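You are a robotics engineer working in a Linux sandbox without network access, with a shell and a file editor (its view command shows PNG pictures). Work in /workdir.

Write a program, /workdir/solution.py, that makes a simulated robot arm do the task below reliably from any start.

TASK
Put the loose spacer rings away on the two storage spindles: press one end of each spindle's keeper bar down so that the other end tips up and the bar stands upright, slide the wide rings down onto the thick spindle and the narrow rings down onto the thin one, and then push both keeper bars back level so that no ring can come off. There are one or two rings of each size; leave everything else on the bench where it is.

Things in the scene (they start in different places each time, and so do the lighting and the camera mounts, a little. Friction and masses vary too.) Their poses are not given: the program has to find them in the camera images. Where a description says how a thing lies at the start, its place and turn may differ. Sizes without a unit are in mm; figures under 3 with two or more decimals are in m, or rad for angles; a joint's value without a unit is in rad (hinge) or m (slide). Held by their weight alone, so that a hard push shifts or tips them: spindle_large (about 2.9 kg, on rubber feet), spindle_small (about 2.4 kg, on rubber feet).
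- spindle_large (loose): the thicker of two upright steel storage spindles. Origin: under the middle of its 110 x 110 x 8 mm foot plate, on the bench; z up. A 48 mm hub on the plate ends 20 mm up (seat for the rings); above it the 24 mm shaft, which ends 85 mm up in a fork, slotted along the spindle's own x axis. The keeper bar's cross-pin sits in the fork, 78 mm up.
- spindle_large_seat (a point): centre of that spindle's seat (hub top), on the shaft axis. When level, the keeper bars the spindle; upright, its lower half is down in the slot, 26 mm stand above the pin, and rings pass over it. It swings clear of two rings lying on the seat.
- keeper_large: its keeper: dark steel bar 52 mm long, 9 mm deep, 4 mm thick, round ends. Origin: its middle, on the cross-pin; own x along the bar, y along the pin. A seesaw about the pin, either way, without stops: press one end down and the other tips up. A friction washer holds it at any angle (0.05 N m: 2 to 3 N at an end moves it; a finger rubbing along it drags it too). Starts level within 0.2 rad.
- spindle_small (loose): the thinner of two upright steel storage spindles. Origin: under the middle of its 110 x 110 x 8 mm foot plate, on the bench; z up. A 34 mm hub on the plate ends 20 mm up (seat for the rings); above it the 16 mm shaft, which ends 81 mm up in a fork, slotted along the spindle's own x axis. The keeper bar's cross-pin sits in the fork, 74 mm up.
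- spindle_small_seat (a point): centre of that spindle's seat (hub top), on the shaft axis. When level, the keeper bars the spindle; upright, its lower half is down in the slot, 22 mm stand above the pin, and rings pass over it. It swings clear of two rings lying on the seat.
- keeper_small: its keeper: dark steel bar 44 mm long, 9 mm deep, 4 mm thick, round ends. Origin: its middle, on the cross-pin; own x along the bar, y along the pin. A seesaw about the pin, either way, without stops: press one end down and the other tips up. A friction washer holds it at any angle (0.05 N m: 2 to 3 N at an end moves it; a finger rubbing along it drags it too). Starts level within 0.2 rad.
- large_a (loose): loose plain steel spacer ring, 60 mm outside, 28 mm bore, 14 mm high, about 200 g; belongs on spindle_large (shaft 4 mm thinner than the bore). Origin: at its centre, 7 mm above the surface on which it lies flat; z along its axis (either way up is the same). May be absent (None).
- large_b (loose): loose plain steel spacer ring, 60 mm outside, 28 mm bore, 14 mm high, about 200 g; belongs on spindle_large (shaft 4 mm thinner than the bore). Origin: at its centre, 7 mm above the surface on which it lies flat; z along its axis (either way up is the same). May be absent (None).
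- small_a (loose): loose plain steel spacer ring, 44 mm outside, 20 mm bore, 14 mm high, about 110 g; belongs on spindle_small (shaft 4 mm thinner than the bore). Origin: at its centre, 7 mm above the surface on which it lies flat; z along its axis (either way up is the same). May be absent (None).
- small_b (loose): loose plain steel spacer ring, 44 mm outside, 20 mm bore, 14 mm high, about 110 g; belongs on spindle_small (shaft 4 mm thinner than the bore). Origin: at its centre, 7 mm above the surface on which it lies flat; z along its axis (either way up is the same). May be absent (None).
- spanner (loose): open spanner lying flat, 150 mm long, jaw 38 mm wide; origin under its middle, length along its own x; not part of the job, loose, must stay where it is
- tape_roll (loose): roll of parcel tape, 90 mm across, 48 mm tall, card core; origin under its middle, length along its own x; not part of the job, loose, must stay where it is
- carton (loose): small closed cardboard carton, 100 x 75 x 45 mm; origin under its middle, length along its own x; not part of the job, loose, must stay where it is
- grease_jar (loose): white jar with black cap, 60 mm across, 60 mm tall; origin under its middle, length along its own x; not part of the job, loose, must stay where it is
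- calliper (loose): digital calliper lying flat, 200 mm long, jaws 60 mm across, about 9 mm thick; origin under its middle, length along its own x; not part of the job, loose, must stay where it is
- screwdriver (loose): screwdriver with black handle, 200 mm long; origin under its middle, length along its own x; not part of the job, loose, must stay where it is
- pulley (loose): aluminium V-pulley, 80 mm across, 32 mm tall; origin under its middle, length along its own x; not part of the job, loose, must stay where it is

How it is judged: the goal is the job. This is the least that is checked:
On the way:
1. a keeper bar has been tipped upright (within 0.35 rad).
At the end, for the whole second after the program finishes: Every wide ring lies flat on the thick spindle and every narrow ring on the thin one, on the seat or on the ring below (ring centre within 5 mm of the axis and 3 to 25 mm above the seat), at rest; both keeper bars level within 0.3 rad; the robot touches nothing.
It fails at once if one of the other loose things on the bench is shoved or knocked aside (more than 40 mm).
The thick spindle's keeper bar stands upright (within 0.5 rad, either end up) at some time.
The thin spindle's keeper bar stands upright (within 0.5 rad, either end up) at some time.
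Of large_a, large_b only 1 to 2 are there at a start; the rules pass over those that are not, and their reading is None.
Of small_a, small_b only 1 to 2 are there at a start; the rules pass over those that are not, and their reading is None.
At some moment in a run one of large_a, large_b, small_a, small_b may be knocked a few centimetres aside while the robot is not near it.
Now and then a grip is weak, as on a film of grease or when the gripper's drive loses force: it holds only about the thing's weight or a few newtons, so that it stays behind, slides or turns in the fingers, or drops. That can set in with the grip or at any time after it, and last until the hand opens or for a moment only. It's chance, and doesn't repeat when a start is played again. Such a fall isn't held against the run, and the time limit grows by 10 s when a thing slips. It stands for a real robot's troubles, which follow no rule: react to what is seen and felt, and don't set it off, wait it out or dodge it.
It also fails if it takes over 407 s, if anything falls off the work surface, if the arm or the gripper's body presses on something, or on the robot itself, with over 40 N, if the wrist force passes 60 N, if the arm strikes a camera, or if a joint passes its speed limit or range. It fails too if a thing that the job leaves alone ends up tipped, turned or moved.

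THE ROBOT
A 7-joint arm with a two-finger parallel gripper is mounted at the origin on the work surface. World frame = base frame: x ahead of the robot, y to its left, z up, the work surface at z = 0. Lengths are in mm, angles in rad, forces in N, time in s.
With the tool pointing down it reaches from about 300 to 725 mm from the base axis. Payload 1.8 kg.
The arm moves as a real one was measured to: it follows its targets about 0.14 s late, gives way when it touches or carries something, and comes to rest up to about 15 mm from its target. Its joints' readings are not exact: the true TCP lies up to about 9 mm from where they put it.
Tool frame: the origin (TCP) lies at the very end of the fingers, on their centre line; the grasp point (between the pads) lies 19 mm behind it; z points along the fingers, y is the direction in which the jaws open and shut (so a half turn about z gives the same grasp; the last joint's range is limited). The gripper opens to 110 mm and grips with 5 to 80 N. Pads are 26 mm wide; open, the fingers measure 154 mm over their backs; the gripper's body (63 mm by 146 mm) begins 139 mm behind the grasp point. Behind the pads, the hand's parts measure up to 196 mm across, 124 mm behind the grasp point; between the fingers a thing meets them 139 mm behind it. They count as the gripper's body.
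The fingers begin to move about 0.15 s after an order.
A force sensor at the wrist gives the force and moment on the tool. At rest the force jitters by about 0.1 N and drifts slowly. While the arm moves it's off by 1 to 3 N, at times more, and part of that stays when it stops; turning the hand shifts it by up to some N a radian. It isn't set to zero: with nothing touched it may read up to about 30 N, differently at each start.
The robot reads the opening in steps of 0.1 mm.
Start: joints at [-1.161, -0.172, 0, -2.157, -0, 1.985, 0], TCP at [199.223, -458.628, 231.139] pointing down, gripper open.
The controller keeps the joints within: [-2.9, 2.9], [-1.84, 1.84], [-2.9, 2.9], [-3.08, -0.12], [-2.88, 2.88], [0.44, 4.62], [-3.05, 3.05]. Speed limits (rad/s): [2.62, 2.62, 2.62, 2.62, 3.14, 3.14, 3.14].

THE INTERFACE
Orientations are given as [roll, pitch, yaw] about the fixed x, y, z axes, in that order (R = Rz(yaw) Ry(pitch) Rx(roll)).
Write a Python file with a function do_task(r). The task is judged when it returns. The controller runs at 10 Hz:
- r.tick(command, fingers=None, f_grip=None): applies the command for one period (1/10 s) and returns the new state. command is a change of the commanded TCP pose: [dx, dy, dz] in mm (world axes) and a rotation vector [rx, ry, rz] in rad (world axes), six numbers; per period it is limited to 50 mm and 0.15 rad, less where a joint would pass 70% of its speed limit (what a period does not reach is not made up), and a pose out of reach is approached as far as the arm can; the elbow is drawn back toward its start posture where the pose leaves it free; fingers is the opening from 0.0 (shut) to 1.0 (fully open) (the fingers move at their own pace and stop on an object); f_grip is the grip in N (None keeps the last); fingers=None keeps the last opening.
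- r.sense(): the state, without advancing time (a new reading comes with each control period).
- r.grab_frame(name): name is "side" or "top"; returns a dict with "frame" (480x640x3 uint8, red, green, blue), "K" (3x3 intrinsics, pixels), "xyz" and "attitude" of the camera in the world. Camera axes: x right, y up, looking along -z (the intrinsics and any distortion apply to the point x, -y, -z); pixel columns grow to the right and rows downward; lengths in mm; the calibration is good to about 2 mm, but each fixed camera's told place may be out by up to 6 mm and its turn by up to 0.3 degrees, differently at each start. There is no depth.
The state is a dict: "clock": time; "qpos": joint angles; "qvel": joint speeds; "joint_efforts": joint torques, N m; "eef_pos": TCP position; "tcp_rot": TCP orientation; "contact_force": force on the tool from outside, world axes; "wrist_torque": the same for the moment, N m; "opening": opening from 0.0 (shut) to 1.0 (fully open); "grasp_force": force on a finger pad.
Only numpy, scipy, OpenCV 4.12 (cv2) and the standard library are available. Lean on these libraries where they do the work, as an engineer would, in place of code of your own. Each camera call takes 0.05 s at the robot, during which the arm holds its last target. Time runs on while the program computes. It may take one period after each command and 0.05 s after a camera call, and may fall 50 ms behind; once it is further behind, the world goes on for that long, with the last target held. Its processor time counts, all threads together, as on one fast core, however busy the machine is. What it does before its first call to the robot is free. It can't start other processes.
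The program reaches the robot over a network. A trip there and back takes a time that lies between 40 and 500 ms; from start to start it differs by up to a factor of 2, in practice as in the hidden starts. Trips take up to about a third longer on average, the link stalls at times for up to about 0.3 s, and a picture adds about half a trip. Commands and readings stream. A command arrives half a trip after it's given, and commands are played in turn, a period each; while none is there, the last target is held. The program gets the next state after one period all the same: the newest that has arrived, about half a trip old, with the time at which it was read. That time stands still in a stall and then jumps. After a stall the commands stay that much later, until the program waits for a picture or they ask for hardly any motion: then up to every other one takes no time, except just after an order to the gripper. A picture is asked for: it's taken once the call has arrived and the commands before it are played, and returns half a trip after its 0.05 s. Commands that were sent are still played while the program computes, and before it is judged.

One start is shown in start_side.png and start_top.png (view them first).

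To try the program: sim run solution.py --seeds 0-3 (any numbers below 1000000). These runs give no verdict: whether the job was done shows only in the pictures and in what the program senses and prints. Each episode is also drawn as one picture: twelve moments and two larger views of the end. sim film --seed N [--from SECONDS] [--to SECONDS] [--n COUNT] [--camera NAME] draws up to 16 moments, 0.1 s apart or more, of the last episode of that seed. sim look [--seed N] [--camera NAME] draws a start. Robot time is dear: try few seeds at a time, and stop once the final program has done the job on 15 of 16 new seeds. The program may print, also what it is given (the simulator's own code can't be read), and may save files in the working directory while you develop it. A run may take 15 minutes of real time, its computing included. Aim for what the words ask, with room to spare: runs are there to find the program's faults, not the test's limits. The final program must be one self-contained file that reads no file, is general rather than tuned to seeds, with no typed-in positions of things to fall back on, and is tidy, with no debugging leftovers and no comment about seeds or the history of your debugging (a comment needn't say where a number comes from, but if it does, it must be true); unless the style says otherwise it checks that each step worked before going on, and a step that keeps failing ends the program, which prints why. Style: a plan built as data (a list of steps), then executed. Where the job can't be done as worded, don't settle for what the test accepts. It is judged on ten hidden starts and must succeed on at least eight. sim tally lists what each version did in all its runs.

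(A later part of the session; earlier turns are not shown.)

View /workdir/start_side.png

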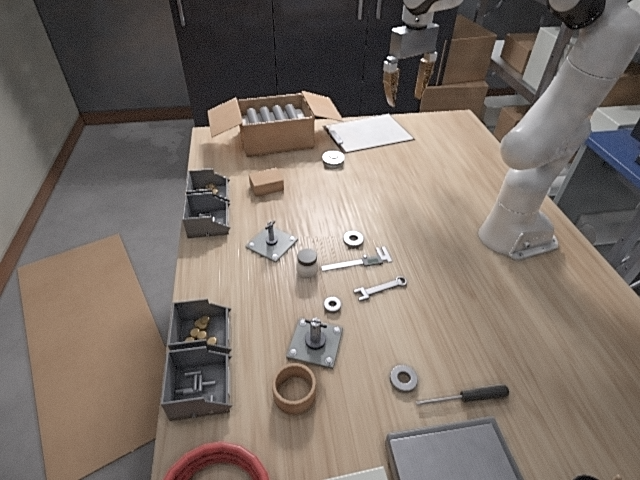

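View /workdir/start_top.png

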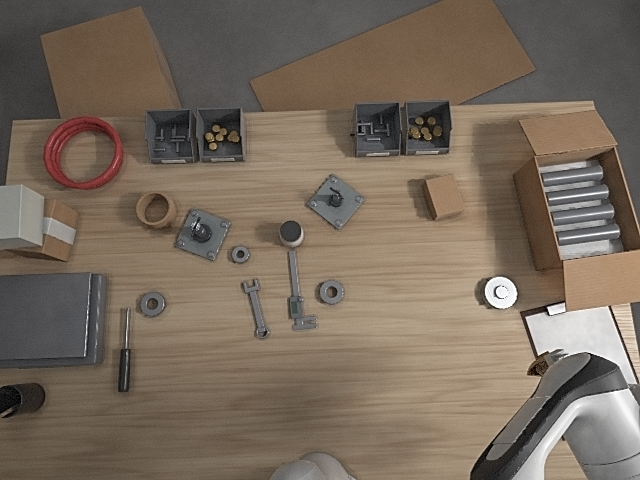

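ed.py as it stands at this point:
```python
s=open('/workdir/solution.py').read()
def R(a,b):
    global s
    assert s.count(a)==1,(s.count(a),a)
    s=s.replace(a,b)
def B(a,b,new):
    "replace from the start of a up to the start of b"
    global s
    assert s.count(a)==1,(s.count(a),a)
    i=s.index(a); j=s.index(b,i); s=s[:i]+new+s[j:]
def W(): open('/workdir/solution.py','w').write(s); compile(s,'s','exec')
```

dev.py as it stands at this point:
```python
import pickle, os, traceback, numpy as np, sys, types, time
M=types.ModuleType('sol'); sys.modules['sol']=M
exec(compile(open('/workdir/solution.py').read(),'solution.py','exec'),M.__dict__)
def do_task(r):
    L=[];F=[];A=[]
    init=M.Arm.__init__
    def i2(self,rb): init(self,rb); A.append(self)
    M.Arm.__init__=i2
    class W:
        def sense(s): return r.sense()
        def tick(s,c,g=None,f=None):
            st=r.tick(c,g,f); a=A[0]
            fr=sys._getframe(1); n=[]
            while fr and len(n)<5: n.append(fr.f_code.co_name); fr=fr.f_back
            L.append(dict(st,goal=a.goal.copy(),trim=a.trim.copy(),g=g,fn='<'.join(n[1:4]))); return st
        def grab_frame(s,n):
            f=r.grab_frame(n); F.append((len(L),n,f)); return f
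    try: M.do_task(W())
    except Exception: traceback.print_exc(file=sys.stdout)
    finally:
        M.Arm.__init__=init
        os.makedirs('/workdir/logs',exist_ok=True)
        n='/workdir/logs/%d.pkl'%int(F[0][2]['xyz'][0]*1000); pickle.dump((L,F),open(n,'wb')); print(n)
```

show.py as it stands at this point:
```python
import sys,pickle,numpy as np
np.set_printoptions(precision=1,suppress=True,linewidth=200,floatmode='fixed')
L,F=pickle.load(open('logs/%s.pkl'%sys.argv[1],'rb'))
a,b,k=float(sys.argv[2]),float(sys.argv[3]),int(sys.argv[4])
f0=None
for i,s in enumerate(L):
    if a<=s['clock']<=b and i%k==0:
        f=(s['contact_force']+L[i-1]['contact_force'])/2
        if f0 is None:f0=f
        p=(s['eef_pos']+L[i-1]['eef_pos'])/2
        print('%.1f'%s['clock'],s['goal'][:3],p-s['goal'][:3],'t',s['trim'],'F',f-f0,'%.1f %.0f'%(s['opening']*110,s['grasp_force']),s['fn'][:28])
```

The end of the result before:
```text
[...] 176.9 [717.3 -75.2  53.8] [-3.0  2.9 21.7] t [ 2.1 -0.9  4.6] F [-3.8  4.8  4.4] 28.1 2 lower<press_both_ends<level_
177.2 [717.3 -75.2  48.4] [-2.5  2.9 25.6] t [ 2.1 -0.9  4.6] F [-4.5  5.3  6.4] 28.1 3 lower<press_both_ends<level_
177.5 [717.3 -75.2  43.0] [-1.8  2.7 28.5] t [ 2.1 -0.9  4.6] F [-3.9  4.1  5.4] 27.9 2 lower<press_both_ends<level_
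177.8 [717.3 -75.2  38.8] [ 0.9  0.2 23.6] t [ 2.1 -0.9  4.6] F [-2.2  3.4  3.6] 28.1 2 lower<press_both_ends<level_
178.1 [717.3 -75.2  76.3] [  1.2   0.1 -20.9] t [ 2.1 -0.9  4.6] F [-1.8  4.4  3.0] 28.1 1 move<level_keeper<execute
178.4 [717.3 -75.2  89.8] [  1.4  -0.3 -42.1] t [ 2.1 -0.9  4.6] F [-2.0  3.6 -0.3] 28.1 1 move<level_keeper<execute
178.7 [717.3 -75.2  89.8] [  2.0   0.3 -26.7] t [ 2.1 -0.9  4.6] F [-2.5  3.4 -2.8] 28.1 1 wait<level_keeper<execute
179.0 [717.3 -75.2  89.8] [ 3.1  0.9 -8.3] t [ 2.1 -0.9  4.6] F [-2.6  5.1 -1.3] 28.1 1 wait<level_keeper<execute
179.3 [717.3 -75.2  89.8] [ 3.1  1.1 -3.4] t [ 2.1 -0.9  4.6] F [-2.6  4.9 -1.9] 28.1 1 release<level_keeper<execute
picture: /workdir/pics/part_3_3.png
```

```bash
cd /workdir; cat > jumps.py <<'E'
import pickle,numpy as np,sys
for n in sys.argv[1:]:
    L,F=pickle.load(open('logs/%s.pkl'%n,'rb'))
    P=np.array([s['eef_pos'] for s in L]);G=np.array([s['goal'] for s in L]);c=np.array([s['clock'] for s in L])
    P2=(P[1:]+P[:-1])/2; ev=[];last=-99
    for i in range(20,len(L)-4):
        if np.ptp(G[i-14:i+1,[0,1,3]],axis=0).max()<0.3 and np.abs(np.diff(G[i-14:i+1,2])).max()<3 and i>last+8 and np.linalg.norm(P2[i,:2]-P2[i-2,:2])>2.5:
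            ev.append('%.0f:%.1f(%s)'%(c[i],max(np.linalg.norm(P[j,:2]-P2[i-3,:2]) for j in range(i-1,i+4)),L[i]['fn'].split('<')[0]));last=i
    d=np.diff(c); print(n,'stalls',(d==0).sum(),'of',len(d),'runs',((d[1:]==0)&(d[:-1]>0)).sum(),ev)
E
python3 jumps.py 315343 291940 302313 308390 290884
```

```text
315343 stalls 23 of 2937 runs 22 ['123:5.6(settle)', '210:7.9(lower)', '212:5.7(lower)', '234:4.2(lower)', '237:8.7(release)', '291:5.3(settle)']
291940 stalls 15 of 2283 runs 14 ['156:4.2(lower)', '158:4.2(lower)', '178:4.3(lower)']
302313 stalls 12 of 1914 runs 12 ['41:6.1(close_on)', '116:3.8(lower)']
308390 stalls 5 of 358 runs 5 []
290884 stalls 13 of 2750 runs 13 ['12:11.0(close_on)', '44:4.9(close_on)']
```

```bash
cd /workdir; cat > tune.py <<'E'
import pickle,numpy as np
from scipy.signal import lfilter
D=[]
for n,lag in (('315343',5),('291940',6),('302313',5),('290884',5)):
    L,F=pickle.load(open('logs/%s.pkl'%n,'rb'))
    P=np.array([s['eef_pos'] for s in L]);G=np.array([s['goal'] for s in L]);T=np.array([s['trim'] for s in L]);fn=[s['fn'].split('<')[0] for s in L]
    P[1:]=(P[1:]+P[:-1])/2
    Tf=lfilter([0]*(lag-1)+[0.3],[1,-0.7],T,axis=0)
    gf=np.array([s['grasp_force'] for s in L])
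    D.append((P-Tf,G,fn,lag,gf,[s['fn'] for s in L]))
def sim(gain,hold,clip,back):
    E=[];E2=[]
    for B,G,fn,lag,gf,full in D:
        N=len(B);T=np.zeros((N,2));tf=np.zeros(2);t=np.zeros(2)
        for i in range(30,N):
            T[i]=t; tf=0.7*tf+0.3*T[i-lag+1]; e=B[i,:2]+tf-G[i,:2]
            rec=G[i-lag-hold:i+1]
            st=np.ptp(rec[:,:2],axis=0).max()<3 and np.ptp(rec[:,3])<.05 and np.abs(np.diff(rec[:,2])).max()<8
            free=gf[i]<0.5 or 'thread' in full[i] and G[i,2]>80
            if fn[i] in('settle','lower') and st and free:
                t=t+gain*np.clip(T[i-lag-back:i-lag+2].mean(0)-e-t,-clip,clip)
            if fn[i]=='lower' and free: 
                (E2 if 'thread' in full[i] and 85<B[i,2]<110 else E).append(np.linalg.norm(e))
    return np.round([np.mean(E),np.percentile(E,90),np.mean(E2),np.max(E2)],2)
for a in [(0,4,9,3),(.3,3,9,3),(.3,8,9,3),(.3,12,9,3),(.2,3,9,3),(.12,3,9,3),(.12,8,9,3),(.2,8,9,3),(.2,12,9,3),(.06,8,9,3),(.3,8,1,3),(.5,10,9,3),(.2,8,9,0)]: print(a,sim(*a))
E
python3 tune.py
```

```text
(0, 4, 9, 3) [1.95 3.25 2.62 4.44]
(0.3, 3, 9, 3) [1.32 2.94 1.74 3.68]
(0.3, 8, 9, 3) [1.27 2.89 1.74 3.63]
(0.3, 12, 9, 3) [1.51 3.07 1.77 3.63]
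(0.2, 3, 9, 3) [1.32 2.94 2.05 3.71]
(0.12, 3, 9, 3) [1.37 2.83 2.45 3.68]
(0.12, 8, 9, 3) [1.43 2.8  2.46 3.76]
(0.2, 8, 9, 3) [1.32 2.84 2.07 3.7 ]
(0.2, 12, 9, 3) [1.56 3.08 2.07 3.72]
(0.06, 8, 9, 3) [1.62 2.84 2.76 3.88]
(0.3, 8, 1, 3) [1.39 2.94 1.98 3.78]
(0.5, 10, 9, 3) [1.3  2.84 1.43 3.43]
(0.2, 8, 9, 0) [1.34 3.01 1.95 3.86]
```

```bash
cd /workdir; cat >> tune.py <<'E'
np.set_printoptions(precision=1,suppress=True,linewidth=200,floatmode='fixed')
for B,G,fn,lag,gf,full in D[:3]:
    for i in range(1,len(B)-40):
        if fn[i]=='lower' and fn[i-1]!='lower':
            u=G[i,:2]/np.linalg.norm(G[i,:2]); n=next(k for k in range(200) if fn[i+k]!='lower' or gf[i+k]>gf[i]+.8)
            e=B[i:i+n:3,:2]-G[i,:2]
            print(full[i][6:20],int(np.linalg.norm(G[i,:2])),e@u,'t',(e@[-u[1],u[0]])[::2])
E
sed -i 's/^for a in/for a in [] and/' tune.py; python3 tune.py
```

```text
press_both_end 661 [ 2.8  2.7  1.5 -0.3] t [2.6 2.9]
raise_keeper<e 653 [2.4 1.5 0.5] t [2.7 2.8]
press_both_end 680 [ 3.8  3.3  2.2 -0.2 -1.0] t [-1.6 -2.0 -1.8]
raise_keeper<e 677 [2.9 2.4 1.0] t [-1.9 -2.0]
feel_for_bench 514 [-0.6 -0.6 -0.7 -0.9 -1.5 -1.6 -1.5] t [-0.8 -0.9 -1.1 -1.0]
thread<store_r 661 [ 1.6  1.9  1.2 -1.1 -1.8 -2.4 -2.9 -2.9 -2.9 -2.8 -2.7 -2.5 -2.6 -2.5 -2.6 -2.6 -2.7 -2.7 -2.8 -2.8 -2.9 -2.9 -1.4] t [-0.4  0.3  0.8  1.1  1.5  1.7  1.8  2.0  2.2  2.2  2.3  2.5]
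feel_for_bench 543 [-0.2  0.2 -0.5 -1.2 -1.4 -1.5 -1.2] t [-2.0 -2.7 -2.5 -2.2]
thread<store_r 661 [ 2.4  2.4  1.5 -0.7 -1.6 -2.3 -2.7 -2.9 -2.8 -2.8 -2.8 -2.7 -2.6 -2.6 -2.6 -2.6 -2.7 -2.8 -2.7 -1.7] t [3.2 3.7 3.5 3.6 3.3 3.0 3.0 2.7 2.7 2.7]
feel_for_bench 613 [-0.9 -0.8 -0.9 -1.6 -1.9 -2.0 -2.3 -2.2] t [1.3 1.2 0.9 0.6]
feel_for_bench 625 [-3.1 -0.1 -0.1 -1.1 -1.8 -2.4 -2.1] t [0.7 1.7 1.4 1.2]
feel_for_bench 627 [0.9 0.8 0.1] t [ 0.2 -0.1]
feel_for_bench 627 [-0.7 -0.5 -0.9 -1.8 -2.1 -2.5 -2.5] t [ 1.0 -0.1  0.3  0.1]
thread<store_r 680 [ 0.6  1.5  1.7  0.3 -0.6 -1.1 -1.4 -1.6 -1.7 -1.7 -1.8 -1.8 -1.8 -1.8 -1.8 -1.8 -1.9 -1.9 -2.0 -2.0 -2.1 -2.2 -0.7] t [-1.9 -2.4 -2.2 -2.4 -2.2 -2.2 -2.1 -1.9 -1.8 -1.7 -1.6 -1.8]
press_both_end 661 [ 1.9  1.2  0.3 -0.8] t [-1.6 -1.5]
press_both_end 661 [-0.4  0.3  0.2 -0.7 -0.3] t [0.2 0.1 0.1]
press_both_end 661 [-0.4  0.2  0.2 -0.6 -0.9] t [0.6 0.4 0.4]
press_both_end 661 [-0.5  0.5  0.3 -0.5 -0.6] t [0.4 0.6 0.6]
press_both_end 661 [-0.1 -0.0  0.3 -0.7 -0.7] t [0.7 0.6 0.6]
press_both_end 721 [ 2.5  2.2  1.1 -0.1] t [-1.7 -1.7]
raise_keeper<e 726 [0.5 1.1 1.5] t [-1.7 -1.7]
press_both_end 636 [ 2.4  2.3  1.7  0.1 -0.7] t [-1.9 -2.2 -2.1]
raise_keeper<e 636 [3.0 2.6 1.9] t [-2.3 -2.2]
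feel_for_bench 468 [-0.8 -0.6 -0.9 -1.1 -1.4 -1.4 -1.2] t [-1.6 -1.9 -1.8 -1.6]
thread<store_r 636 [ 2.4  1.9  0.7 -1.2 -1.5 -1.9 -2.1 -2.0 -2.3 -2.2 -2.2 -2.3 -2.3 -3.0 -2.7 -2.5 -2.6 -2.5 -2.4 -2.4 -2.5 -2.6 -1.5] t [0.3 0.4 0.6 0.5 0.7 1.0 1.0 1.1 1.3 1.4 1.3 1.3]
feel_for_bench 466 [-0.9 -0.6 -0.6 -0.8 -1.3 -1.4 -1.5] t [-1.0 -1.2 -1.4 -1.3]
thread<store_r 721 [ 0.6  1.6  1.8  0.1 -0.8 -0.8 -1.4 -1.7 -1.7 -1.9 -2.0 -1.9 -2.0 -2.0 -2.0 -2.0 -2.0 -2.1 -2.1 -2.2 -2.3 -2.4 -1.3] t [-0.1  0.2  0.7  1.1  1.5  1.7  1.9  2.1  2.3  2.4  2.4  2.3]
press_both_end 721 [0.4 0.9 1.6 0.1 0.3] t [-1.2 -1.3 -1.2]
press_both_end 721 [ 3.3  2.9  2.4  0.2 -0.3 -1.7 -3.1] t [-1.1 -1.0 -0.8  1.1]
press_both_end 721 [0.3 0.8 1.5 0.2 0.6] t [-1.1 -1.3 -1.3]
press_both_end 721 [-0.2  0.7  1.1 -0.0 -0.5] t [-0.7 -0.8 -0.9]
press_both_end 721 [ 0.2  0.8  1.5  0.4 -0.3] t [-0.5 -0.6 -0.8]
press_both_end 603 [ 1.8  1.6  0.6 -0.7 -1.5] t [ 0.3  0.2 -0.2]
raise_keeper<e 607 [2.3 2.3 0.9] t [-0.6 -0.5]
press_both_end 664 [ 2.9  2.7  2.1  0.1 -0.7] t [1.6 1.9 1.7]
raise_keeper<e 663 [3.4 2.9 2.3 0.2] t [1.3 1.4]
feel_for_bench 530 [-0.0 -0.1 -0.6 -1.1 -1.2 -1.4 -1.4] t [-1.0 -1.3 -1.2 -1.3]
thread<store_r 664 [ 1.4  1.7  1.4 -0.6 -1.5 -2.1 -2.5 -2.5 -2.5 -2.4 -2.3 -2.2 -2.2 -2.2 -2.3 -2.3 -2.3 -2.5 -2.5 -2.5 -2.6 -2.6 -0.9] t [ 0.2 -0.1 -0.7 -1.2 -1.5 -1.7 -1.9 -2.1 -2.1 -2.1 -2.1 -2.2]
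feel_for_bench 572 [-1.4 -0.9 -1.5 -2.1 -2.2 -1.8 -4.4] t [ 1.4  1.7  1.8 -0.0]
thread<store_r 602 [ 1.4  1.9  1.2 -1.1 -1.9 -2.3 -2.5 -2.7 -2.5 -2.6 -2.3 -2.2 -2.3 -2.2 -2.3 -2.4 -2.4 -2.5 -2.4 -2.5 -2.5 -2.5 -0.7] t [ 1.8  1.4  1.0  0.7  0.5  0.3  0.1 -0.0 -0.1 -0.1 -0.1 -0.0]
press_both_end 602 [ 2.6  2.4  1.1 -0.9] t [-0.9 -0.7]
press_both_end 602 [ 0.4  1.1  1.2 -0.5] t [0.7 0.6]
press_both_end 664 [ 3.2  2.7  1.5 -0.2] t [-2.0 -1.8]
```

```bash
cd /workdir; python3 - <<'E'
from ed import *
R("""        arm.jaws(size.bar - 16)
        arm.move(spindle.xy, spindle.base + size.fork + 15, arm.yaw_for(spindle.xy, spindle.angle))
""","""        arm.jaws(size.shaft + 7)
        arm.move(spindle.xy - direction(spindle.angle), spindle.base + size.fork + 15,
                 arm.yaw_for(spindle.xy, spindle.angle))
""")
R("recent = self.goals[-self.lag - 4:]","recent = self.goals[-self.lag - 7:]")
R("self.trim += 0.3 *","self.trim += 0.35 *")
R("""        print("DBG level", stop and stop - spindle.base)
""","""        print("DBG level", stop and stop - spindle.base)
        if stop is None or abs(stop - spindle.base - size.pin - BAR_DEPTH / 2) > 3.5:
            raise StepFailed("the fingers did not come to rest on both ends of the keeper bar")
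""")
R("if span < spindle.span - 0.8:","if span < size.bar - PAD_GIVE - 2.7:")
R("    span: float = None          # what the jaws read across the level bar\n","")
R("""spindle.size, spindle.span = size, max(widths)
                    spindle.angle = angles[np.argmax(widths)]""","spindle.size, spindle.angle = size, angles[np.argmax(widths)]")
R("abs(max(widths) + PAD_GIVE - size.bar) < 2.5","abs(max(widths) + PAD_GIVE + 1 - size.bar) < 3")
W()
E
sim run dev.py --seeds 3-6 | grep -v -e "DBG caliper w=[126]" -e "DBG bench" -e "DBG grasp"
```

```text
seed 3: ran (221.65 s, 2.52 s of it while the program computed)
  peaks (forces smoothed over 0.04 s; joint_speed as a share of its limit): {'wrist_N': 22.98, 'joint_speed': 0.35}
  printed:
      0.0 s  survey the bench: done  lag 8
    DBG caliper w=47.7 xy=[ 651.6 -112.3]
     13.3 s  gauge spindle 1: done  lag 5
    DBG stop 85.61777046275867
     21.3 s  find the height of spindle 1: done  lag 5
     35.5 s  raise keeper 1: done  lag 5
    DBG caliper w=40.4 xy=[677.2  67.2]
     48.2 s  gauge spindle 2: done  lag 5
    DBG stop 81.70910923397152
     54.0 s  find the height of spindle 2: done  lag 5
     68.1 s  raise keeper 2: done  lag 5
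    DBG off-centre 0.01 z 1.6 cam err [ 1.5 -1.4]
    DBG thread 21.8 [1.5 0.6]
    101.2 s  store wide ring 1: done  lag 6
    DBG off-centre 0.44 z 1.6 cam err [ 1.2 -0.5]
    DBG thread 35.8 [ 1.8 -0.8]
    136.1 s  store wide ring 2: done  lag 6
    DBG cramped [-6.00711202e+00 -2.99766520e+01  1.21602012e-03]
    DBG off-centre -0.93 z 2.8 cam err [ -2.3 -33. ]
    DBG thread 23.2 [1.1 1. ]
    176.7 s  store narrow ring 1: done  lag 6
    180.9 s  check the bench: done  lag 6
    DBG level 82.44026269493152
    DBG caliper w=48.4 xy=[ 651.6 -112.3]
    199.6 s  level keeper 1: done  lag 5
    DBG level 78.65241961221476
    DBG caliper w=40.4 xy=[677.   67.5]
    218.2 s  level keeper 2: done  lag 5
    219.9 s  withdraw: done  lag 5
    /workdir/logs/315343.pkl
seed 4: ran (188.97 s, 2.34 s of it while the program computed)
  peaks (forces smoothed over 0.04 s; joint_speed as a share of its limit): {'wrist_N': 22.18, 'joint_speed': 0.36}
  printed:
      0.0 s  survey the bench: done  lag 8
    DBG caliper w=40.0 xy=[707.8 -81.3]
     15.5 s  gauge spindle 1: done  lag 6
    DBG stop 82.0754383416961
     23.1 s  find the height of spindle 1: done  lag 6
     34.9 s  raise keeper 1: done  lag 6
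    DBG caliper w=48.4 xy=[620.7 137.5]
     48.0 s  gauge spindle 2: done  lag 7
    DBG stop 85.38203740081912
     57.0 s  find the height of spindle 2: done  lag 7
     70.8 s  raise keeper 2: done  lag 7
    DBG off-centre 0.32 z 1.9 cam err [2.  0.3]
    DBG thread 22.1 [2.  0.7]
    104.4 s  store wide ring 1: done  lag 5
    DBG off-centre 0.43 z 1.8 cam err [ 2.5 -0.3]
    DBG thread 21.9 [1.3 0.3]
    139.2 s  store narrow ring 1: done  lag 8
    143.4 s  check the bench: done  lag 8
    DBG level 78.50163780193336
    DBG caliper w=40.4 xy=[715.9 -76.3]
    164.6 s  level keeper 1: done  lag 7
    DBG level 82.44044538407938
    DBG caliper w=48.4 xy=[621.1 137.5]
    185.5 s  level keeper 2: done  lag 7
    187.2 s  withdraw: done  lag 7
    /workdir/logs/291940.pkl
seed 5: ran (258.5 s, 2.31 s of it while the program computed)
  peaks (forces smoothed over 0.04 s; joint_speed as a share of its limit): {'wrist_N': 30.38, 'joint_speed': 0.39}
  printed:
      0.0 s  survey the bench: done  lag 8
    DBG caliper w=47.8 xy=[ 537.  -120.2]
     13.2 s  gauge spindle 1: done  lag 5
    DBG stop 84.29446361265818
     17.8 s  find the height of spindle 1: done  lag 5
     29.9 s  raise keeper 1: done  lag 5
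    DBG caliper w=40.4 xy=[610.2 209.3]
     42.9 s  gauge spindle 2: done  lag 5
    DBG stop 81.56288375339972
     50.1 s  find the height of spindle 2: done  lag 5
     63.2 s  raise keeper 2: done  lag 5
    DBG off-centre 0.58 z 1.5 cam err [ 1.4 -2. ]
    DBG thread 22.7 [ 1.5 -1.1]
     95.2 s  store wide ring 1: done  lag 5
    DBG off-centre 1.25 z 1.6 cam err [ 0.4 -1.6]
    DBG thread 35.9 [ 1.  -1.1]
    126.7 s  store wide ring 2: done  lag 6
    DBG cramped [-10.57733831  12.1639635    0.04643667]
    DBG off-centre -0.38 z 2.3 cam err [-4.1 11.7]
    DBG thread 22.0 [0.8 0.7]
    169.3 s  store narrow ring 1: done  lag 7
    174.0 s  check the bench: done  lag 6
    DBG level 79.21406779324255
    DBG caliper w=46.2 xy=[ 537.1 -120.3]
    193.1 s  level keeper 1: done  lag 5
    DBG level 74.84897693763268
    209.9 s  level keeper 2: the fingers did not come to rest on both ends of the keeper bar
    DBG level 74.41192204402117
    223.3 s  level keeper 2: the fingers did not come to rest on both ends of the keeper bar
    DBG level 74.592124599999
    236.7 s  level keeper 2: the fingers did not come to rest on both ends of the keeper bar
    DBG level 75.02765758485796
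    DBG caliper w=38.2 xy=[607.9 214.8]
    255.1 s  level keeper 2: done  lag 7
    256.8 s  withdraw: done  lag 7
    /workdir/logs/300837.pkl
seed 6: ran (197.27 s, 1.95 s of it while the program computed)
  peaks (forces smoothed over 0.04 s; joint_speed as a share of its limit): {'wrist_N': 21.39, 'joint_speed': 0.35}
  printed:
      0.0 s  survey the bench: done  lag 8
    DBG caliper w=39.7 xy=[ 635.1 -151. ]
     13.3 s  gauge spindle 1: done  lag 5
    DBG stop 81.74463759715476
     18.4 s  find the height of spindle 1: done  lag 5
     31.9 s  raise keeper 1: done  lag 5
    DBG caliper w=47.8 xy=[627.9  88.9]
     45.3 s  gauge spindle 2: done  lag 7
    DBG stop 85.47922419730406
     54.6 s  find the height of spindle 2: done  lag 7
     68.5 s  raise keeper 2: done  lag 7
    DBG cramped [-2.24920966e+01 -2.24104682e+01 -7.90788272e-03]
    DBG off-centre -0.62 z 1.8 cam err [-18.1 -24.5]
    DBG thread 22.4 [1.4 0.5]
    113.4 s  store wide ring 1: done  lag 7
    DBG off-centre 0.02 z 1.8 cam err [4.2 0.5]
    DBG thread 21.9 [ 1.4 -1. ]
    148.7 s  store narrow ring 1: done  lag 7
    153.2 s  check the bench: done  lag 7
    DBG level 78.37125609081762
    DBG caliper w=40.4 xy=[ 635.1 -151. ]
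    173.3 s  level keeper 1: done  lag 6
    DBG level 81.620991701174
    DBG caliper w=48.4 xy=[629.   91.5]
    193.8 s  level keeper 2: done  lag 7
    195.5 s  withdraw: done  lag 7
    /workdir/logs/328004.pkl
seed 3 drawn, picture: /workdir/pics/film_30_3.png
seed 4 drawn, picture: /workdir/pics/film_30_4.png
seed 5 drawn, picture: /workdir/pics/film_30_5.png
seed 6 drawn, picture: /workdir/pics/film_30_6.png
4 run
```

```bash
cd /workdir; python3 show.py 300837 199 210 2 | cut -c1-125; echo;  python3 show.py 328004 178.5 184 2 | cut -c1-125; python3 - <<'E'
import pickle,numpy as np
for n in ('300837','328004','291940','315343'):
    L,F=pickle.load(open('logs/%s.pkl'%n,'rb'))
    f=np.array([s['contact_force'] for s in L]);f=(f[1:]+f[:-1])/2;f-=np.median(f,0);h=np.hypot(f[:,0],f[:,1]);last=-99;o=[]
    for i in np.argsort(-h)[:40]:
        if all(abs(i-j)>20 for j in o): o.append(i)
    print(n,[('%.0f'%L[i]['clock'],'%.0f'%h[i],'%.0f'%f[i,2],L[i]['fn'][:22]) for i in o[:7]])
E
```

```text
199.1 [611.5 189.6  88.1] [ 0.8  0.1 41.0] t [-1.0  2.3  8.4] F [0.0 0.0 0.0] 0.5 0 settle<level_keeper<execute
199.3 [611.5 189.6  88.1] [-0.0  0.0 27.0] t [-1.0  2.3  8.4] F [-0.8 -0.1 -0.2] 0.5 0 settle<level_keeper<execute
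199.5 [611.5 189.6  88.1] [-1.0 -0.1 11.7] t [-1.0  2.3  8.4] F [-0.4 -0.4 -1.1] 0.5 0 settle<level_keeper<execute
199.7 [611.5 189.6  88.1] [-1.5 -0.3  5.0] t [-1.0  2.3  8.4] F [ 0.3 -0.2 -0.7] 0.5 0 settle<level_keeper<execute
199.7 [611.5 189.6  88.1] [-1.5 -0.7  4.5] t [-1.0  2.3  8.4] F [ 0.4  0.1 -0.6] 0.5 0 settle<level_keeper<execute
200.1 [611.5 189.6  88.1] [-0.1  0.0  4.7] t [-1.0  2.3  8.4] F [ 0.5 -0.2 -0.1] 0.5 0 settle<level_keeper<execute
200.3 [611.5 189.6  88.1] [0.1 0.1 4.6] t [-1.0  2.3  6.8] F [-0.4 -0.4 -0.5] 0.5 0 settle<level_keeper<execute
200.5 [611.5 189.6  88.1] [0.3 0.1 4.6] t [-1.1  2.2  5.1] F [-0.4 -0.0 -0.5] 0.5 0 settle<level_keeper<execute
200.7 [611.5 189.6  88.1] [0.4 0.3 4.5] t [-1.3  2.2  4.4] F [-0.3 -0.2 -0.4] 0.5 0 settle<level_keeper<execute
200.9 [611.5 189.6  88.1] [0.1 0.2 3.8] t [-1.3  2.1  4.2] F [ 0.1 -0.5 -0.1] 0.5 0 settle<level_keeper<execute
201.1 [611.5 189.6  88.1] [-0.4 -0.0  2.3] t [-1.1  2.1  4.3] F [ 0.1 -0.4 -0.5] 0.5 0 settle<level_keeper<execute
201.3 [611.5 189.6  88.1] [-0.6 -0.1  1.2] t [-0.8  2.2  4.5] F [-0.3 -0.0 -0.5] 0.5 0 settle<level_keeper<execute
201.5 [611.4 190.2  88.1] [-0.5 -0.7  0.7] t [-0.6  2.3  4.2] F [ 0.2 -0.2 -0.1] 0.5 0 move<level_keeper<execute
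201.7 [611.0 194.6  88.1] [ 0.3 -5.0  0.6] t [-0.6  2.3  4.2] F [-0.4 -0.4 -0.3] 0.5 0 move<level_keeper<execute
201.9 [610.0 202.5  88.1] [  1.7 -12.8   0.7] t [-0.6  2.3  4.2] F [-0.2 -0.3 -0.6] 0.5 0 move<level_keeper<execute
202.1 [608.7 212.4  88.1] [  3.1 -22.0   0.5] t [-0.6  2.3  4.2] F [-0.0 -0.5 -0.8] 0.5 0 move<level_keeper<execute
202.3 [607.2 222.3  88.1] [  4.0 -29.4   0.6] t [-0.6  2.3  4.2] F [-0.5 -0.8 -0.5] 0.5 0 move<level_keeper<execute
202.5 [605.9 230.2  88.1] [  4.5 -28.9   0.6] t [-0.6  2.3  4.2] F [ 0.4  0.4 -0.4] 0.5 0 move<level_keeper<execute
202.7 [605.1 234.6  88.1] [  4.2 -27.0   0.6] t [-0.6  2.3  4.2] F [-0.4 -3.3  0.5] 0.5 1 move<level_keeper<execute
202.9 [605.0 235.2  88.1] [  3.3 -21.6   0.6] t [-0.6  2.3  4.2] F [ 0.0 -3.7 -0.6] 0.5 2 wait<level_keeper<execute
203.1 [605.0 235.2  88.1] [  2.4 -16.2   0.1] t [-0.6  2.3  4.2] F [ 0.7 -5.1 -0.0] 0.5 2 wait<level_keeper<execute
203.3 [605.0 235.2  88.1] [  2.2 -12.7   0.2] t [-0.6  2.3  4.2] F [ 0.4 -4.8  0.6] 0.5 1 wait<level_keeper<execute
203.5 [605.0 235.2  88.1] [  2.0 -10.6   0.5] t [-0.6  2.3  4.2] F [-0.2 -4.3  0.4] 0.5 1 wait<level_keeper<execute
203.7 [605.0 235.2  88.1] [ 1.9 -9.3  0.5] t [-0.6  2.3  4.2] F [ 0.1 -3.7  0.1] 0.5 1 wait<level_keeper<execute
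203.9 [605.0 235.2  93.6] [ 1.9 -8.6 -5.0] t [-0.6  2.3  4.2] F [-0.3 -3.7  0.2] 0.5 1 move<level_keeper<execute
204.1 [605.0 235.2  99.1] [  2.0  -7.2 -10.2] t [-0.6  2.3  4.2] F [ 0.2 -2.2  0.3] 0.5 1 move<level_keeper<execute
204.3 [605.0 235.2  99.1] [ 2.3 -4.2 -9.2] t [-0.6  2.3  4.2] F [-0.0 -1.2  1.1] 0.5 0 wait<level_keeper<execute
204.5 [606.1 228.5  99.1] [ 2.1  4.9 -6.7] t [-0.6  2.3  4.2] F [-0.6 -0.5 -0.5] 0.5 0 move<press_both_ends<level_k
204.7 [608.0 215.1  99.1] [ 1.2 20.3 -2.4] t [-0.6  2.3  4.2] F [-0.4 -0.1 -0.9] 0.5 0 move<press_both_ends<level_k
204.9 [608.8 208.4  99.1] [ 0.4 27.4 -0.7] t [-0.6  2.3  4.2] F [ 0.1  0.2 -0.5] 2.1 0 move<press_both_ends<level_k
205.1 [608.8 208.4  99.1] [ 1.2 22.6 -0.6] t [-0.6  2.3  4.2] F [-0.4  0.7 -1.1] 22.7 0 settle<press_both_ends<level
205.3 [608.8 208.4  99.1] [ 3.2 12.1 -0.7] t [-0.6  2.3  4.2] F [-0.1 -0.2 -1.2] 23.0 0 settle<press_both_ends<level
205.5 [608.8 208.4  99.1] [ 4.6  2.9 -0.8] t [-0.6  2.3  4.7] F [ 0.2 -1.3 -0.8] 23.0 0 settle<press_both_ends<level
205.7 [608.8 208.4  99.1] [ 4.0  1.5 -0.5] t [-0.6  2.3  4.8] F [-0.4 -0.5 -0.9] 23.0 0 settle<press_both_ends<level
205.8 [608.8 208.4  99.1] [ 3.5  1.6 -0.4] t [-0.6  2.3  4.7] F [-0.2 -0.0 -0.7] 23.0 0 settle<press_both_ends<level
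206.1 [608.8 208.4  99.1] [ 3.0  1.5 -0.0] t [-0.6  2.3  4.6] F [-0.1 -0.3 -0.5] 23.0 0 settle<press_both_ends<level
206.3 [608.8 208.4  99.1] [2.7 1.5 0.2] t [-2.3  1.4  4.5] F [-0.4 -0.3 -0.7] 23.0 0 settle<press_both_ends<level
206.5 [608.8 208.4  99.1] [2.5 1.5 0.3] t [-2.9  1.0  4.4] F [ 0.1 -0.1 -0.6] 23.0 0 settle<press_both_ends<level
206.7 [608.8 208.4  99.1] [2.0 1.4 0.3] t [-3.0  0.9  4.4] F [-0.1 -0.1 -0.7] 23.0 0 settle<press_both_ends<level
206.9 [608.8 208.4  99.1] [1.1 1.0 0.1] t [-2.7  0.9  4.4] F [-0.5 -0.1 -0.8] 23.0 0 settle<press_both_ends<level
207.1 [608.8 208.4  99.1] [0.3 0.5 0.1] t [-2.4  1.0  4.4] F [-0.5 -0.2 -0.8] 23.0 0 settle<press_both_ends<level
207.3 [608.8 208.4  95.5] [-0.3  0.3  3.8] t [-2.4  0.9  4.4] F [-0.2 -0.5 -0.8] 23.0 0 lower<press_both_ends<level_
207.5 [608.8 208.4  91.9] [-0.5  0.1  7.5] t [-2.4  0.9  4.4] F [ 0.0 -0.2 -0.6] 23.0 0 lower<press_both_ends<level_
207.7 [608.8 208.4  88.3] [-0.8 -0.1 10.9] t [-2.3  0.9  4.4] F [-0.3 -0.7 -0.6] 23.0 0 lower<press_both_ends<level_
207.9 [608.8 208.4  84.7] [-1.5 -0.3 12.6] t [-1.9  0.9  4.4] F [-0.4 -0.3 -0.7] 23.0 0 lower<press_both_ends<level_
208.1 [608.8 208.4  81.1] [-2.1 -0.5 13.2] t [-1.2  1.2  4.4] F [-0.3 -0.0 -0.4] 23.0 0 lower<press_both_ends<level_
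208.3 [608.8 208.4  77.5] [-2.3 -0.6 13.3] t [-0.7  1.3  4.4] F [ 0.5  0.0 -0.3] 23.0 0 lower<press_both_ends<level_
208.5 [608.8 208.4  73.9] [-2.2 -0.5 13.4] t [-0.3  1.4  4.4] F [ 0.4 -0.2 -0.1] 23.0 0 lower<press_both_ends<level_
208.7 [608.8 208.4  70.3] [-1.6 -0.1 15.0] t [-0.2  1.3  4.4] F [-0.1 -0.0  1.5] 23.0 1 lower<press_both_ends<level_
208.8 [608.8 208.4  66.7] [-1.4  0.3 17.6] t [-0.2  1.3  4.4] F [-1.2 -0.2  2.9] 23.0 2 lower<press_both_ends<level_
209.1 [608.8 208.4  63.1] [-1.2  0.5 20.1] t [-0.2  1.3  4.4] F [-1.7 -0.4  4.3] 23.0 3 lower<press_both_ends<level_
209.3 [608.8 208.4  59.5] [-1.1  0.6 22.9] t [-0.2  1.3  4.4] F [-2.0 -0.2  6.1] 23.0 3 lower<press_both_ends<level_
209.5 [608.8 208.4  55.9] [-1.0  0.8 25.5] t [-0.2  1.3  4.4] F [-2.3 -0.1  7.3] 23.0 4 lower<press_both_ends<level_
209.7 [608.8 208.4  52.3] [-1.0  1.4 27.3] t [-0.2  1.3  4.4] F [-1.9  0.1  7.6] 23.0 4 lower<press_both_ends<level_
209.9 [608.8 208.4  48.7] [-0.7  1.6 29.5] t [-0.2  1.3  4.4] F [-2.2 -0.1 10.1] 23.0 5 lower<press_both_ends<level_

178.6 [647.6  83.7  92.0] [ 1.3 -0.4  0.1] t [1.8 0.5 4.0] F [0.0 0.0 0.0] 0.5 0 settle<level_keeper<execute
178.8 [645.6  84.6  92.0] [ 4.0 -1.5  0.2] t [1.8 0.5 4.0] F [ 0.2  0.6 -0.6] 0.5 0 move<level_keeper<execute
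179.0 [640.0  87.2  92.0] [10.0 -4.2  0.2] t [1.8 0.5 4.0] F [ 0.2  0.1 -0.7] 0.5 0 move<level_keeper<execute
179.2 [631.7  90.8  92.0] [18.3 -8.0  0.1] t [1.8 0.5 4.0] F [ 0.2  0.2 -0.6] 0.5 0 move<level_keeper<execute
179.4 [622.2  94.9  92.0] [ 27.5 -11.6  -0.1] t [1.8 0.5 4.0] F [ 0.4  0.1 -0.8] 0.5 0 move<level_keeper<execute
179.6 [613.0  98.6  92.0] [ 34.1 -13.3  -0.5] t [1.8 0.5 4.0] F [ 0.4 -0.2 -0.4] 0.5 0 move<level_keeper<execute
179.8 [605.9 101.4  92.0] [ 38.0 -12.5  -0.8] t [1.8 0.5 4.0] F [ 2.1 -0.8  0.1] 0.5 1 move<level_keeper<execute
180.0 [602.0 102.9  92.0] [ 39.1 -11.6   0.0] t [1.8 0.5 4.0] F [ 2.6 -1.7  0.7] 0.5 1 move<level_keeper<execute
180.2 [601.5 103.1  92.0] [32.7 -8.7  0.7] t [1.8 0.5 4.0] F [ 3.4 -1.0 -0.5] 0.5 1 wait<level_keeper<execute
180.4 [601.5 103.1  92.0] [27.7 -5.8  1.7] t [1.8 0.5 4.0] F [ 4.4 -2.0  0.7] 0.5 2 wait<level_keeper<execute
180.6 [601.5 103.1  92.0] [23.3 -4.7  3.1] t [1.8 0.5 4.0] F [ 2.3 -1.1  1.2] 0.5 2 wait<level_keeper<execute
180.8 [601.5 103.1  92.0] [19.1 -3.5  3.4] t [1.8 0.5 4.0] F [ 2.9 -0.9  1.5] 0.5 1 wait<level_keeper<execute
181.0 [601.5 103.1  92.0] [16.0 -3.0  3.6] t [1.8 0.5 4.0] F [ 2.8 -0.9  1.1] 0.5 1 wait<level_keeper<execute
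181.2 [601.5 103.1  97.5] [14.1 -2.5 -1.9] t [1.8 0.5 4.0] F [ 2.7 -1.1  0.9] 0.5 1 move<level_keeper<execute
181.4 [601.5 103.1 103.0] [11.8 -2.6 -7.9] t [1.8 0.5 4.0] F [ 1.9 -0.8  1.0] 0.5 1 move<level_keeper<execute
181.6 [601.5 103.1 103.0] [10.5 -2.3 -7.5] t [1.8 0.5 4.0] F [1.0 0.2 0.7] 0.5 1 wait<level_keeper<execute
181.8 [608.6 100.2 103.0] [ 1.9  1.4 -6.6] t [1.8 0.5 4.0] F [ 0.3  0.1 -1.1] 0.5 0 move<press_both_ends<level_k
182.0 [622.9  94.2 103.0] [-14.0   7.9  -3.6] t [1.8 0.5 4.0] F [ 0.6 -0.1 -1.0] 0.5 0 move<press_both_ends<level_k
182.2 [630.0  91.1 103.0] [-21.2  11.5  -1.4] t [1.8 0.5 4.0] F [ 0.7  0.8 -0.7] 0.5 0 move<press_both_ends<level_k
182.2 [630.0  91.1 103.0] [-21.6  10.7  -0.8] t [1.8 0.5 4.0] F [-0.5 -0.2 -0.3] 3.5 0 settle<press_both_ends<level
182.6 [630.0  91.1 103.0] [-12.9   4.3   1.7] t [1.8 0.5 4.0] F [ 0.5  0.4 -1.1] 30.9 0 settle<press_both_ends<level
182.8 [630.0  91.1 103.0] [-3.4 -0.4  3.1] t [1.8 0.5 2.6] F [ 0.7 -0.5 -0.6] 30.9 0 settle<press_both_ends<level
183.0 [630.0  91.1 103.0] [-0.2 -1.3  2.3] t [1.8 0.5 1.7] F [-0.3 -0.3 -0.8] 30.9 0 settle<press_both_ends<level
183.2 [630.0  91.1 103.0] [ 1.2 -1.6  1.3] t [1.8 0.5 1.9] F [-1.1 -0.2 -0.5] 30.9 0 settle<press_both_ends<level
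183.4 [630.0  91.1 103.0] [ 2.4 -1.2  0.1] t [1.8 0.5 2.5] F [0.3 0.7 0.0] 30.9 0 settle<press_both_ends<level
183.6 [630.0  91.1 103.0] [ 2.7 -1.2 -1.2] t [0.3 1.2 3.2] F [ 0.2  0.2 -0.7] 30.9 0 settle<press_both_ends<level
183.8 [630.0  91.1 103.0] [ 2.8 -1.4 -1.8] t [-0.3  1.6  3.6] F [-0.3 -0.3 -0.3] 30.9 0 settle<press_both_ends<level
300837 [('196', '16', '-14', 'move<travel<level_keep'), ('211', '7', '3', 'release<recover<execut'), ('237', '6', '2', 'release<recover<execut'), ('12', '6', '-2', 'close_on<caliper<gauge'), ('182', '5', '1', 'move<level_keeper<exec'), ('203', '5', '1', 'wait<level_keeper<exec'), ('18', '5', '13', 'move<find_height<execu')]
328004 [('174', '6', '-10', 'move<travel<level_keep'), ('189', '6', '17', 'move<level_keeper<exec'), ('180', '5', '1', 'wait<level_keeper<exec'), ('18', '5', '14', 'move<raise_keeper<exec'), ('55', '5', '16', 'move<raise_keeper<exec'), ('162', '4', '2', 'wait<level_keeper<exec'), ('82', '4', '11', 'wait<feel_for_bench<pi')]
291940 [('166', '8', '-0', 'move<travel<level_keep'), ('118', '5', '13', 'wait<feel_for_bench<pi'), ('180', '5', '17', 'move<level_keeper<exec'), ('85', '5', '13', 'wait<feel_for_bench<pi'), ('173', '5', '1', 'move<level_keeper<exec'), ('153', '4', '2', 'wait<level_keeper<exec'), ('57', '4', '14', 'move<raise_keeper<exec')]
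315343 [('201', '8', '-12', 'move<travel<level_keep'), ('149', '6', '10', 'lower<feel_for_bench<p'), ('54', '5', '15', 'move<find_height<execu'), ('47', '5', '1', 'close_on<caliper<gauge'), ('207', '5', '1', 'move<level_keeper<exec'), ('82', '5', '11', 'wait<feel_for_bench<pi'), ('115', '4', '9', 'lower<feel_for_bench<p')]
```

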